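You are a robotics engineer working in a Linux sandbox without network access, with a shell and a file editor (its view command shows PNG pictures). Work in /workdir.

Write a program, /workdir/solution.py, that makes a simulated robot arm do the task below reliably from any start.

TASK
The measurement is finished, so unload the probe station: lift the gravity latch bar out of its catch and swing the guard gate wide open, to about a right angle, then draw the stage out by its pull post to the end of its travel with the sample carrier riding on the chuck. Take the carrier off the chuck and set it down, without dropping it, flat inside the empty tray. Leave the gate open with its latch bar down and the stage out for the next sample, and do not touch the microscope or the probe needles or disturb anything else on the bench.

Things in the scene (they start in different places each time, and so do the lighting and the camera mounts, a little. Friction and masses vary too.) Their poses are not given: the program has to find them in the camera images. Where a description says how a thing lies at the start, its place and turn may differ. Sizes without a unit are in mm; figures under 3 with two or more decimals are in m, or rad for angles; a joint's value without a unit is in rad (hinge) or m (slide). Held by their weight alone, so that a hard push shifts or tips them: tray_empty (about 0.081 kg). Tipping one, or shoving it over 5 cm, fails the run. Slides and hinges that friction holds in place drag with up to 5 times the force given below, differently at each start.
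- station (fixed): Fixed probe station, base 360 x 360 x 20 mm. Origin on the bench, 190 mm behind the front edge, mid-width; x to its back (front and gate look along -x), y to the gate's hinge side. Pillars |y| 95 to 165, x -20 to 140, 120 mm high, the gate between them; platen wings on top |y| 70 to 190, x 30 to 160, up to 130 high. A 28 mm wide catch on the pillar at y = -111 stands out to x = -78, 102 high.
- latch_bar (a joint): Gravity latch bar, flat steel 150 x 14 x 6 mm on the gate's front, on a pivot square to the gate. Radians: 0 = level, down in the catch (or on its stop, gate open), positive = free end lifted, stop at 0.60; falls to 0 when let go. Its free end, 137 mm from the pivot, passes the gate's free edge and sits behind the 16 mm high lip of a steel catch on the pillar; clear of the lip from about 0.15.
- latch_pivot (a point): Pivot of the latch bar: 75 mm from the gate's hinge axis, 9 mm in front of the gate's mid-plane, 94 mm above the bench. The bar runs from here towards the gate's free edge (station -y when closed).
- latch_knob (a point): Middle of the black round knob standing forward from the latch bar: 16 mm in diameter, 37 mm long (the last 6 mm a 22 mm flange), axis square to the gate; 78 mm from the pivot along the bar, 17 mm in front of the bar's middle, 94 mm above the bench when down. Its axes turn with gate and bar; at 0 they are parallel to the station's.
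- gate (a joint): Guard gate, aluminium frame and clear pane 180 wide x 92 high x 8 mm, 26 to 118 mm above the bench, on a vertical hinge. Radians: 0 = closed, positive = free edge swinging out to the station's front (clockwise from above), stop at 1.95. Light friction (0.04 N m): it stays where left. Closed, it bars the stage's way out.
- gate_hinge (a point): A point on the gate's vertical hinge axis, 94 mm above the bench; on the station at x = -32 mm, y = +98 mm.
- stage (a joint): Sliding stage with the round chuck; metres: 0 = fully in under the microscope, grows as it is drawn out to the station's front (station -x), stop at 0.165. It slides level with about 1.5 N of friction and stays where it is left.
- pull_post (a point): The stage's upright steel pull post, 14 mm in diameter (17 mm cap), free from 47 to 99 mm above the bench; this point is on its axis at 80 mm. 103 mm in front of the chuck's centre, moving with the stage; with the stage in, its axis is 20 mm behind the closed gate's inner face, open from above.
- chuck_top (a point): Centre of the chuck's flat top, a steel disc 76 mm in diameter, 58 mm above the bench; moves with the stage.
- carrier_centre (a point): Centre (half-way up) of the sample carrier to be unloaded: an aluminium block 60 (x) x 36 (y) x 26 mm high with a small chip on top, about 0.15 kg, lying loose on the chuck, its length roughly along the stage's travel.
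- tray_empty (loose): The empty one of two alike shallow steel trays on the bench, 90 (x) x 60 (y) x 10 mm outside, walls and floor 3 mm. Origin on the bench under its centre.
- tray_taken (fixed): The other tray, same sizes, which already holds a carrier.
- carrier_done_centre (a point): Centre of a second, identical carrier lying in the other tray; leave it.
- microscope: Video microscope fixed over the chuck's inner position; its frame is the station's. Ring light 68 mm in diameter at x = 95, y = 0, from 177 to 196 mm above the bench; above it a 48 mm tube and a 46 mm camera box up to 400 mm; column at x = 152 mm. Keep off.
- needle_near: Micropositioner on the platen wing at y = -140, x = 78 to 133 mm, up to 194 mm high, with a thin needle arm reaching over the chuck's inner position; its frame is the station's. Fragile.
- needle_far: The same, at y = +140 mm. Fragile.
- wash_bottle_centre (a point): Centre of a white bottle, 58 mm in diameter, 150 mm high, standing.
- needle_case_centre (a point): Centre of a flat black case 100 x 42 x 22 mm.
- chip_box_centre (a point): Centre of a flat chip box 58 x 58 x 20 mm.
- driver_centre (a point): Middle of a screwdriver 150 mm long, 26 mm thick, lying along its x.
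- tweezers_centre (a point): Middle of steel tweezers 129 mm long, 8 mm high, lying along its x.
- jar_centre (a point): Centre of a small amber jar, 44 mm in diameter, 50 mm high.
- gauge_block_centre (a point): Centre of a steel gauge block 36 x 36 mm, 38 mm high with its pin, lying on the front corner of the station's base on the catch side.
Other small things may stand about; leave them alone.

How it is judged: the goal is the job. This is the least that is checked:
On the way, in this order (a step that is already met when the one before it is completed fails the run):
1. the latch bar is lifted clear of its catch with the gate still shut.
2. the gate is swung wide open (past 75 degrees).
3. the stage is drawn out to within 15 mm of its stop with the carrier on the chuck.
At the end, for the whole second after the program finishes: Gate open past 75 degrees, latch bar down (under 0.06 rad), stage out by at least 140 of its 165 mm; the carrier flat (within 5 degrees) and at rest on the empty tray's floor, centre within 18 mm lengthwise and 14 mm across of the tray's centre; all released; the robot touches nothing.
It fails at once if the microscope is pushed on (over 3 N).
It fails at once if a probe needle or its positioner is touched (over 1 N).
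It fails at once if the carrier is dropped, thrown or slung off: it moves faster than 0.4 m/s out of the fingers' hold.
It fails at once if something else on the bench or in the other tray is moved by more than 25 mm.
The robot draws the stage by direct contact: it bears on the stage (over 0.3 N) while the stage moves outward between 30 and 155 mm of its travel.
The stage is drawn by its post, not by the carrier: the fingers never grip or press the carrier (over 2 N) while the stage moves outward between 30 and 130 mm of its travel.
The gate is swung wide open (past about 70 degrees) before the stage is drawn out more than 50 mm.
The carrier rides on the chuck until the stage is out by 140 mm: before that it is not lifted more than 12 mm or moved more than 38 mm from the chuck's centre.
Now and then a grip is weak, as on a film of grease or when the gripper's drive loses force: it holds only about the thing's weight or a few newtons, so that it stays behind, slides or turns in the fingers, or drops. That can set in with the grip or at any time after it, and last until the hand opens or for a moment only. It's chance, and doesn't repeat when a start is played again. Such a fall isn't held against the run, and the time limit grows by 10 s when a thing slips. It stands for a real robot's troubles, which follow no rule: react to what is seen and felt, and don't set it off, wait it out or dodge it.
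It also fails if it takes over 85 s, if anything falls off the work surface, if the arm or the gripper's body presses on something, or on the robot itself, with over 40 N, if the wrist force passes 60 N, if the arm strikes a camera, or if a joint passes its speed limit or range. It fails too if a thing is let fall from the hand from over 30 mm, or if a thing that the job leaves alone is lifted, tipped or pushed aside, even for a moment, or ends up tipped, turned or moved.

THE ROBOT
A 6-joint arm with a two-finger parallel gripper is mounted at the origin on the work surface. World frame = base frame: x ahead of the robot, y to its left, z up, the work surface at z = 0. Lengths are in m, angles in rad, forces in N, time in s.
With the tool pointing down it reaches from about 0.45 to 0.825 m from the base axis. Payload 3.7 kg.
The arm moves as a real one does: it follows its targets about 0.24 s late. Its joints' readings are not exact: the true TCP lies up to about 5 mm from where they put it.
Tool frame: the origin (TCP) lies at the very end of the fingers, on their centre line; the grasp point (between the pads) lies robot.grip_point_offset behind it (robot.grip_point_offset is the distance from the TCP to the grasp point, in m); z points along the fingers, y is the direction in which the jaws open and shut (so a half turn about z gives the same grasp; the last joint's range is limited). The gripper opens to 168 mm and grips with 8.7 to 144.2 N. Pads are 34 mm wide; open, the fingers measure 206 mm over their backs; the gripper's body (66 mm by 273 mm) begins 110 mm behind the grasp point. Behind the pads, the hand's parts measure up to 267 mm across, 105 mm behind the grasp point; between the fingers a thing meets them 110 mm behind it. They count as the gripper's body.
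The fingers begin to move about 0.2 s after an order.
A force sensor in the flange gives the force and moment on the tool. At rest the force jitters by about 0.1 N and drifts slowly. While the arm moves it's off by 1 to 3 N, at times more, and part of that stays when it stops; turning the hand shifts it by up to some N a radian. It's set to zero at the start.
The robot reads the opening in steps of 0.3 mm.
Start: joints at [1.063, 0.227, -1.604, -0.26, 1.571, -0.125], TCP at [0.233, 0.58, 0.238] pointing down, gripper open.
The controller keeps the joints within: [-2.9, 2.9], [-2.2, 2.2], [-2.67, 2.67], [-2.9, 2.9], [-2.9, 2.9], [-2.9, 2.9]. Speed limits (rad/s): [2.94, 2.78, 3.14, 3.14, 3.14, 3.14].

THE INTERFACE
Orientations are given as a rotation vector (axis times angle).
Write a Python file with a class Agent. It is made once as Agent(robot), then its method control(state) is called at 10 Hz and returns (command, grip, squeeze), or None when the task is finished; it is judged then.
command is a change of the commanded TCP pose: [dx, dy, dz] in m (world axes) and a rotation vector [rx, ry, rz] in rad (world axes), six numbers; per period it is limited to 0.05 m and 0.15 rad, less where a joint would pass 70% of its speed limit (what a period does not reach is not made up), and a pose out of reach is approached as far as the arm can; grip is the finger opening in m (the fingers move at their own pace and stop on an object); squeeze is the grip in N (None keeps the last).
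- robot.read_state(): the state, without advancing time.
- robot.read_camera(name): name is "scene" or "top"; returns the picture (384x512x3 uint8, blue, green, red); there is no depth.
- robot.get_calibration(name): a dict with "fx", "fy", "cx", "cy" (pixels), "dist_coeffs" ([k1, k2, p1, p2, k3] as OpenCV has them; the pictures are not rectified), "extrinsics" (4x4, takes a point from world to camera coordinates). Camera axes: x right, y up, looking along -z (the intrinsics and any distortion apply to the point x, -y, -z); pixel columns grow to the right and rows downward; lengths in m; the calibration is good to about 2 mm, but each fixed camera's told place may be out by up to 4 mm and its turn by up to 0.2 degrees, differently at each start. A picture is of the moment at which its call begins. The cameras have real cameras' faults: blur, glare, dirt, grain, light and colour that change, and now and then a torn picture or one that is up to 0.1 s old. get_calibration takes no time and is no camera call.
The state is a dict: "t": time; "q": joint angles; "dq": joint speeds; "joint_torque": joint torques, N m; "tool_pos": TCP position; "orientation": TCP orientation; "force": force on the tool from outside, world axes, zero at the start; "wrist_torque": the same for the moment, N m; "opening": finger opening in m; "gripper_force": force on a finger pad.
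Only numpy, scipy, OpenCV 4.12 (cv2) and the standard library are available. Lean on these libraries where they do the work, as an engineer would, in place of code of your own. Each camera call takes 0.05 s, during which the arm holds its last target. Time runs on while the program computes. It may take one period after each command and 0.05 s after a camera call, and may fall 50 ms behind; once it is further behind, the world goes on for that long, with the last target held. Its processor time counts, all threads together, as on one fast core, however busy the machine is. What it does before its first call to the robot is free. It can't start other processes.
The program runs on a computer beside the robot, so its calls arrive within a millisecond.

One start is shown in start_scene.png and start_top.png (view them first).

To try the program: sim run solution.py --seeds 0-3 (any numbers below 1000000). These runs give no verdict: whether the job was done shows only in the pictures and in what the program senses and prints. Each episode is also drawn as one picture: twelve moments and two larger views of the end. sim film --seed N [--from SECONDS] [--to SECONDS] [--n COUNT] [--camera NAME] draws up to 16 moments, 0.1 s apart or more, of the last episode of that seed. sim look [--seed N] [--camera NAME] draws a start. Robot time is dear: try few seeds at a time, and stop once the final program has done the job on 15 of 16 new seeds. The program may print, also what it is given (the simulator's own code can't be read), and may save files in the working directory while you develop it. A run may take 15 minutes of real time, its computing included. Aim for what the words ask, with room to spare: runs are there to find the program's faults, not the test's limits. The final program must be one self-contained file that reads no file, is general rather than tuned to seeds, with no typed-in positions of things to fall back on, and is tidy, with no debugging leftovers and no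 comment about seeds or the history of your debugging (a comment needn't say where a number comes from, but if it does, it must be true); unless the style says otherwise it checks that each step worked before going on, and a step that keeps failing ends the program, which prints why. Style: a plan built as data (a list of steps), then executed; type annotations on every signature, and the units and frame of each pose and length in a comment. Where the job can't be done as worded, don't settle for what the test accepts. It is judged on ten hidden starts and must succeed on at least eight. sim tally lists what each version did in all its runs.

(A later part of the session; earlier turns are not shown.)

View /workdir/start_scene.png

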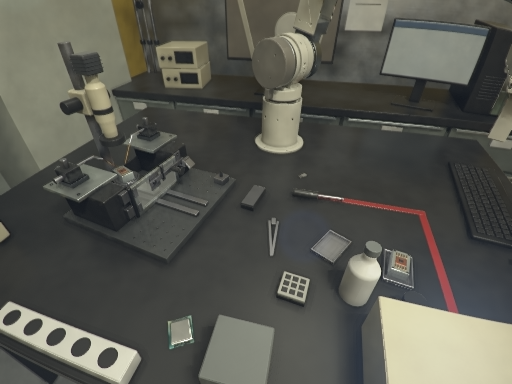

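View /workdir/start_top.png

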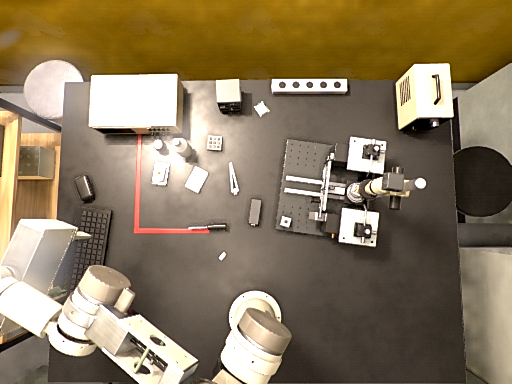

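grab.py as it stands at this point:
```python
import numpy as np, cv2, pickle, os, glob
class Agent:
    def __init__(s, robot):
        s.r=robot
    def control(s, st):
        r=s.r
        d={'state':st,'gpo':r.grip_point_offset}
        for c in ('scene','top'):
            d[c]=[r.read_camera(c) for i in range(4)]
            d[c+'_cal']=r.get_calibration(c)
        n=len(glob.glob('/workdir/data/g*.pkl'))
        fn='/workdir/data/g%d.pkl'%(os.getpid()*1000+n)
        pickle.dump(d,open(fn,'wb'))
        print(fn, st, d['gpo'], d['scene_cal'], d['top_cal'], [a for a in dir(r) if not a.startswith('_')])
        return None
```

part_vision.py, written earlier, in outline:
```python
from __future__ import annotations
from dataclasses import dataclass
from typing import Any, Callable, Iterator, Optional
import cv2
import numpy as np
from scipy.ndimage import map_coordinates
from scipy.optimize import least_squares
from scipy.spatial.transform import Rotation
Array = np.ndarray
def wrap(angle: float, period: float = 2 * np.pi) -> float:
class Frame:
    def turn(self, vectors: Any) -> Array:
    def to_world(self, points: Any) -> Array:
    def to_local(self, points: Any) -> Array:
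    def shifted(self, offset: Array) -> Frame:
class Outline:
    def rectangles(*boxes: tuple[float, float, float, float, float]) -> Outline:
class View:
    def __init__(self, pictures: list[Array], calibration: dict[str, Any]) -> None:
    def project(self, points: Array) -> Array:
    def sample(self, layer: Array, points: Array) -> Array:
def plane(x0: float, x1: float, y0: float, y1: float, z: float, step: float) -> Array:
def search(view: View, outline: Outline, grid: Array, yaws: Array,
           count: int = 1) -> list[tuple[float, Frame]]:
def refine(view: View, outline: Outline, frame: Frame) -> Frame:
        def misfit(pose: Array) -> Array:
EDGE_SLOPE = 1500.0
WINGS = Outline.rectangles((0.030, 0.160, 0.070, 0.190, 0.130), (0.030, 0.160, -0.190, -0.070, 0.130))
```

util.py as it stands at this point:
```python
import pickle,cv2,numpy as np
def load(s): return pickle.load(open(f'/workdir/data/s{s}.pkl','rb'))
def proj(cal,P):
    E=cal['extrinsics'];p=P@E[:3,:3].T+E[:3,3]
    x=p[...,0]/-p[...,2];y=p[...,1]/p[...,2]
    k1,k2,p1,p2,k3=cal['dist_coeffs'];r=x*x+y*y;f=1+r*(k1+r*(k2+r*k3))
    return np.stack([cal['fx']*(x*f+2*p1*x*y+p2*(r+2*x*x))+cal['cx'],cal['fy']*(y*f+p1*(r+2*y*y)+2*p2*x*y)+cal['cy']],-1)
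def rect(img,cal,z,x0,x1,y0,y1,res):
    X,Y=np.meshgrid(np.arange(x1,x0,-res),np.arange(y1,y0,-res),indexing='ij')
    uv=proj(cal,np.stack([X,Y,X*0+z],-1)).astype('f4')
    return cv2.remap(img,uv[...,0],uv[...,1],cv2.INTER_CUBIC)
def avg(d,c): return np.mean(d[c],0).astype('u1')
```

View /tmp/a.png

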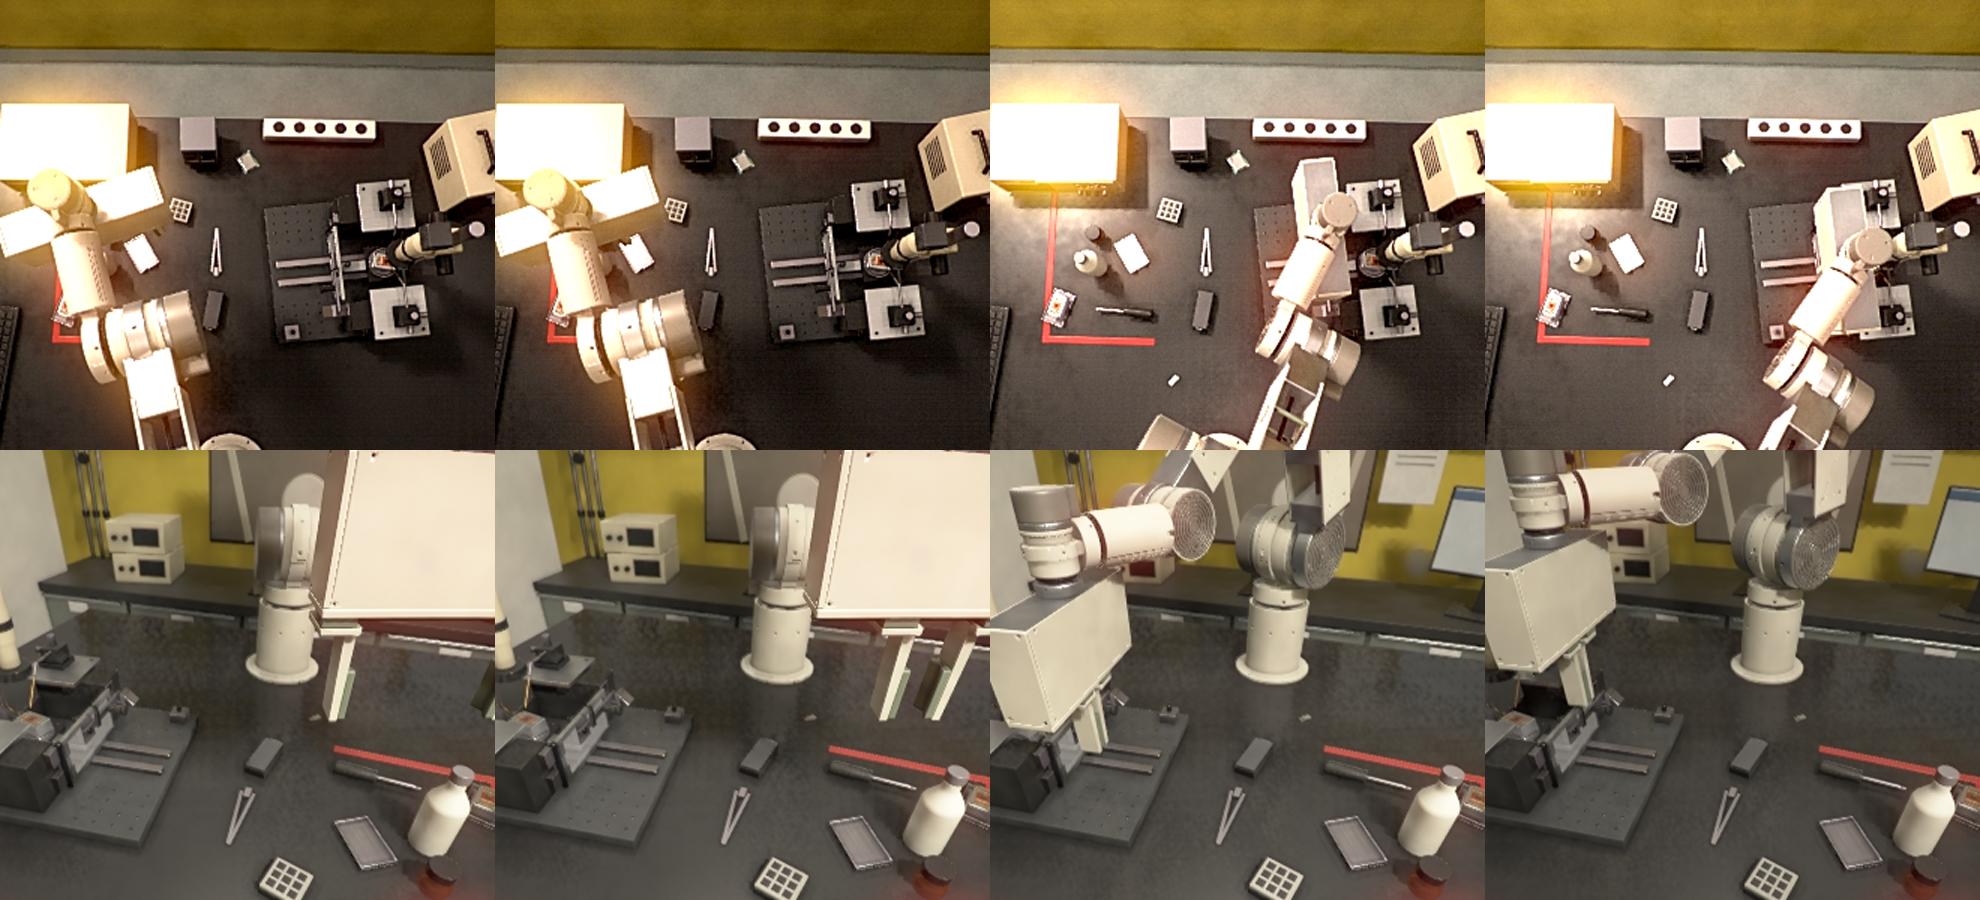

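```bash
cd /workdir; for s in 105 114 134 155 158; do sim run grab.py --seeds $s >/dev/null; mv data/g*.pkl data/s$s.pkl; done
cat > t4.py <<'E'
from part_vision import *
from util import load
cal=load(5)['top_cal']
RAILS=Outline.rectangles((-.174,-.06,.016,.032,.029),(-.174,-.06,-.032,-.016,.029))
P=lambda f:'%4.0f %4.0f %4.0f'%(f.x*1e3,f.y*1e3,np.degrees(f.yaw))
for s in range(100,160):
    V=View([cv2.imread(f'looks/top_{s}.png')],cal)
    w=search(V,WINGS,plane(.1,1,-.8,.8,.13,.008),np.radians(np.arange(-180,0,4)),2)
    r=search(V,TRAY,plane(.2,.9,-.2,.7,.008,.004),np.radians(np.arange(-90,90,5)),4)
    o='%d %.2f %.2f %s'%(s,w[0][0],w[1][0],P(w[0][1]))
    for sc,f in r:
        f=refine(V,TRAY,f)
        b=V.sample(cv2.GaussianBlur(V.image[...,0],(0,0),.7),f.to_world(plane(-.03,.03,-.016,.016,.02,.002)))
        o+=' | %.2f %.2f %s'%(sc,1-b.min()/np.percentile(b,75),P(f))
    print(o)
E
python3 t4.py
```

```text
100 0.82 0.47  492 -296 -100 | 0.85 0.13  506  227    3 | 0.80 0.84  599  317    0 | 0.61 0.60  635  236   42 | 0.58 0.07  873  120  -87
101 0.71 0.41  508 -328  -84 | 0.86 0.11  485  232    4 | 0.78 0.79  623  301   -6 | 0.66 0.55  754  214   34 | 0.55 0.71  739  113    2
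102 0.50 0.41  436 -320  -92 | 0.87 0.02  463  139   35 | 0.80 0.77  612  336   -4 | 0.62 0.04  864  113  -87 | 0.56 0.60  673  228   41
103 0.76 0.42  588 -216  -76 | 0.84 0.12  420  390  -26 | 0.76 0.74  558  258   33 | 0.63 0.34  554  -87  -74 | 0.63 0.57  679  289   47
104 0.70 0.47  484 -304 -100 | 0.82 0.86  536  180   -2 | 0.81 0.17  527  380   -1 | 0.66 0.59  679  251   42 | 0.56 0.24  509 -162   81
105 0.77 0.45  404 -328  -88 | 0.84 0.53  485   32  -14 | 0.81 0.00  585  279   -1 | 0.54 0.44  595  408   74 | 0.54 0.37  631   70  -35
106 0.76 0.44  524 -328  -88 | 0.84 0.78  596  259   32 | 0.75 0.01  420  317  -30 | 0.61 0.29  353  576   -6 | 0.60 0.03  870  101  -86
107 0.79 0.45  452 -352  -80 | 0.88 0.09  528   97   32 | 0.84 0.88  437  269   12 | 0.66 0.46  771  254   32 | 0.53 0.79  643  153   51
108 0.77 0.48  460 -336  -92 | 0.84 0.17  583  349  -24 | 0.82 0.74  468  112   34 | 0.58 0.00  866   75   90 | 0.53 0.47  581  132  -66
109 0.72 0.44  580 -192  -92 | 0.85 0.15  494  410   18 | 0.83 0.68  433  259   23 | 0.63 0.38  592  -59   86 | 0.62 0.49  641  246   40
110 0.42 0.41  540 -296  -88 | 0.87 0.08  494  126    9 | 0.81 0.78  428  366   -1 | 0.59 0.01  869   72  -87 | 0.59 0.12  529 -156  -86
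111 0.78 0.47  508 -240  -80 | 0.85 0.10  470  341   30 | 0.83 0.73  489  200  -38 | 0.61 0.56  489 -102  -81 | 0.60 0.53  668  214   42
112 0.75 0.51  508 -376 -104 | 0.86 0.13  507  316    0 | 0.81 0.65  590  141   26 | 0.57 0.64  767   86  -30 | 0.54 0.41  656  267   48
113 0.80 0.47  436 -344  -84 | 0.82 0.11  507  304   14 | 0.78 0.82  453   30   40 | 0.60 0.63  647  244   47 | 0.56 0.03  864   76  -87
114 0.76 0.44  444 -296  -80 | 0.82 0.62  611   58  -16 | 0.68 0.00  645  260   33 | 0.61 0.56  745  194   28 | 0.55 0.43  432 -147  -82
115 0.72 0.43  484 -320  -76 | 0.81 0.18  600  216   12 | 0.56 0.45  526  459    8 | 0.51 0.41  690  103   72 | 0.46 0.32  733  214   40
116 0.64 0.38  628 -216  -72 | 0.83 0.00  446  288  -14 | 0.74 0.39  427  471   -6 | 0.61 0.32  660  246   43 | 0.56 0.14  582  -92  -71
117 0.72 0.44  468 -408  -92 | 0.87 0.13  585  364   24 | 0.83 0.81  456  254  -32 | 0.69 0.73  669  230   34 | 0.55 0.07  863   82  -88
118 0.74 0.38  564 -304  -96 | 0.83 0.10  558  238    8 | 0.76 0.58  552  367    1 | 0.59 0.51  710  109   44 | 0.59 0.43  701  247   40
119 0.71 0.46  460 -216 -100 | 0.87 0.00  506   50  -10 | 0.83 0.72  483  348   25 | 0.65 0.26  676  280   49 | 0.58 0.37  482  -70   82
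120 0.78 0.45  444 -328  -80 | 0.82 0.12  370  217  -10 | 0.82 0.79  533  392   28 | 0.62 0.53  641  242   42 | 0.59 0.19  871  103  -89
121 0.78 0.41  396 -344  -84 | 0.81 0.18  480  389    6 | 0.75 0.82  471  223  -18 | 0.60 0.51  623  336   53 | 0.58 0.61  580  245   50
122 0.76 0.41  556 -224  -96 | 0.80 0.21  528  424    2 | 0.80 0.64  507   85  -52 | 0.61 0.36  572  -84   86 | 0.56 0.40  567 -144   85
123 0.79 0.43  412 -328  -96 | 0.88 0.32  530  136    8 | 0.82 0.51  642  310   -6 | 0.55 0.41  718  192  -83 | 0.52 0.56  648  186  -86
124 0.54 0.51  428 -296  -80 | 0.83 0.20  572  320   -1 | 0.82 0.84  525  220  -11 | 0.61 0.53  654  188   39 | 0.58 0.17  401 -153  -79
125 0.69 0.39  580 -264  -96 | 0.87 0.01  471  271  -30 | 0.78 0.69  598  232   -3 | 0.62 0.55  719  240   37 | 0.60 0.48  668  140   27
126 0.75 0.41  596 -216  -72 | 0.86 0.00  462  270  -14 | 0.84 0.56  585  210   25 | 0.60 0.27  723  135    5 | 0.56 0.45  549  -83  -70
127 0.73 0.43  412 -336  -76 | 0.86 0.00  457  156  -14 | 0.80 0.55  498  363   15 | 0.55 0.28  697  262   41 | 0.47 0.20  674  166  -64
128 0.77 0.45  428 -392  -92 | 0.85 0.10  642  267  -17 | 0.84 0.77  482   88  -56 | 0.67 0.58  750  219   26 | 0.55 0.88  672  137   66
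129 0.77 0.43  532 -248  -72 | 0.78 0.22  509  310   18 | 0.77 0.75  354  240   39 | 0.64 0.57  700  202   34 | 0.59 0.47  489 -109  -75
130 0.67 0.38  476 -376  -92 | 0.89 0.02  545  329   -4 | 0.85 0.69  490  238    7 | 0.61 0.67  651  225   31 | 0.60 0.04  856  102  -89
131 0.70 0.44  596 -192 -100 | 0.86 0.15  457   96  -31 | 0.83 0.85  522  316  -29 | 0.66 0.52  746  185   27 | 0.65 0.33  613  -53   81
132 0.79 0.41  580 -184  -72 | 0.88 0.00  460  178  -20 | 0.68 0.21  538  398   -8 | 0.64 0.11  854   94  -87 | 0.61 0.52  564 -138  -73
133 0.74 0.48  532 -200  -84 | 0.87 0.08  524  218    1 | 0.78 0.71  373  188   23 | 0.63 0.64  657  235   37 | 0.61 0.23  518  -66  -84
134 0.58 0.45  532 -320  -76 | 0.82 0.13  372  269  -31 | 0.77 0.67  559  360   17 | 0.62 0.56  660  283   65 | 0.58 0.64  646  181    2
135 0.79 0.52  508 -304  -68 | 0.84 0.10  539  259  -11 | 0.81 0.73  457  390   14 | 0.64 0.67  668  268   40 | 0.59 0.03  863  101  -87
136 0.76 0.47  556 -376  -92 | 0.87 0.09  539  200    8 | 0.84 0.75  429  333    6 | 0.68 0.46  712  239   30 | 0.55 0.87  662  128   19
137 0.78 0.42  556 -296  -80 | 0.86 0.00  536   52   -2 | 0.82 0.72  408  308   23 | 0.58 0.37  537 -156  -81 | 0.53 0.60  684  217   12
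138 0.80 0.46  572 -208  -72 | 0.86 0.02  469  405  -20 | 0.85 0.62  369  216   54 | 0.63 0.54  806  243   29 | 0.62 0.67  704  177   -0
139 0.74 0.43  484 -240 -100 | 0.80 0.10  436  264  -18 | 0.70 0.72  622  271  -17 | 0.59 0.59  517 -120   78 | 0.58 0.66  645  163   32
140 0.79 0.46  572 -248  -96 | 0.88 0.00  570   79  -26 | 0.83 0.81  423  339  -16 | 0.58 0.40  590 -103   84 | 0.55 0.59  687  270   16
141 0.78 0.42  404 -352  -96 | 0.86 0.06  499  393  -21 | 0.81 0.85  536  205  -31 | 0.69 0.61  687  198   34 | 0.57 0.02  873   77  -88
142 0.79 0.44  412 -312  -72 | 0.89 0.21  448  232  -16 | 0.80 0.45  466  412   21 | 0.68 0.63  745  238   35 | 0.55 0.70  649  146   43
143 0.65 0.41  412 -320  -80 | 0.89 0.05  484  160   32 | 0.84 0.85  522  312  -32 | 0.60 0.61  704  251   56 | 0.55 0.57  636  102  -10
144 0.79 0.43  476 -312 -100 | 0.76 0.14  444  242  -21 | 0.76 0.77  533  337   46 | 0.66 0.40  724  230   22 | 0.57 0.47  644  161   60
145 0.68 0.46  564 -248  -96 | 0.82 0.08  562   58    2 | 0.72 0.79  509  220  -29 | 0.61 0.29  575 -115   85 | 0.58 0.62  544  358   61
146 0.79 0.45  428 -320  -92 | 0.88 0.04  417  122  -11 | 0.79 0.57  531  368    3 | 0.55 0.57  645  155   -6 | 0.53 0.00  871  109  -89
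147 0.61 0.38  452 -264  -84 | 0.88 0.00  443  162   31 | 0.83 0.71  421  309   16 | 0.67 0.23  442 -123  -84 | 0.60 0.03  861   91  -87
148 0.64 0.41  436 -392  -80 | 0.86 0.11  439  161   24 | 0.81 0.84  434  287  -29 | 0.65 0.04  852   98  -86 | 0.59 0.66  664  244   41
149 0.72 0.49  524 -368  -80 | 0.86 0.10  549   73  -22 | 0.82 0.87  524  278  -58 | 0.57 0.82  688   75   -6 | 0.56 0.65  699  216   42
150 0.75 0.43  476 -200  -92 | 0.78 0.06  622  268   19 | 0.75 0.54  428  327   13 | 0.63 0.39  728  219   23 | 0.58 0.22  490  -69   87
151 0.75 0.45  460 -272  -84 | 0.81 0.00  443  270   31 | 0.79 0.73  507   89   10 | 0.60 0.17  444 -150  -83 | 0.57 0.04  875   81  -90
152 0.78 0.44  468 -408  -84 | 0.85 0.14  614  290    8 | 0.77 0.89  503  435   28 | 0.60 0.72  686  221   37 | 0.59 0.71  605  125  -80
153 0.75 0.43  460 -376  -76 | 0.76 0.63  495  152   29 | 0.75 0.10  398  357   21 | 0.59 0.64  696  216   26 | 0.54 0.04  872   93  -90
154 0.79 0.43  460 -152  -96 | 0.88 0.04  565  242   22 | 0.87 0.82  611  345   -4 | 0.66 0.57  819  211   22 | 0.61 0.65  484   -7   84
155 0.61 0.40  532 -160  -84 | 0.88 0.09  578  348  -21 | 0.84 0.79  344  271   12 | 0.64 0.57  628  245   41 | 0.61 0.10  864  108  -89
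156 0.60 0.42  532 -248 -100 | 0.84 0.08  490   57   21 | 0.69 0.71  458  281   38 | 0.60 0.15  549 -123   82 | 0.57 0.03  859   82  -86
157 0.80 0.47  436 -200  -96 | 0.84 0.17  441  432   30 | 0.76 0.85  476  127   22 | 0.64 0.67  667  262   40 | 0.58 0.30  453  -74   83
158 0.76 0.39  500 -392  -84 | 0.85 0.02  536  188  -30 | 0.65 0.21  417  457   25 | 0.60 0.41  648  249   43 | 0.57 0.03  866   99  -87
159 0.77 0.48  404 -344  -92 | 0.82 0.16  561  273    4 | 0.78 0.82  491  128  -30 | 0.60 0.61  688  192   33 | 0.59 0.05  856   85  -88
```

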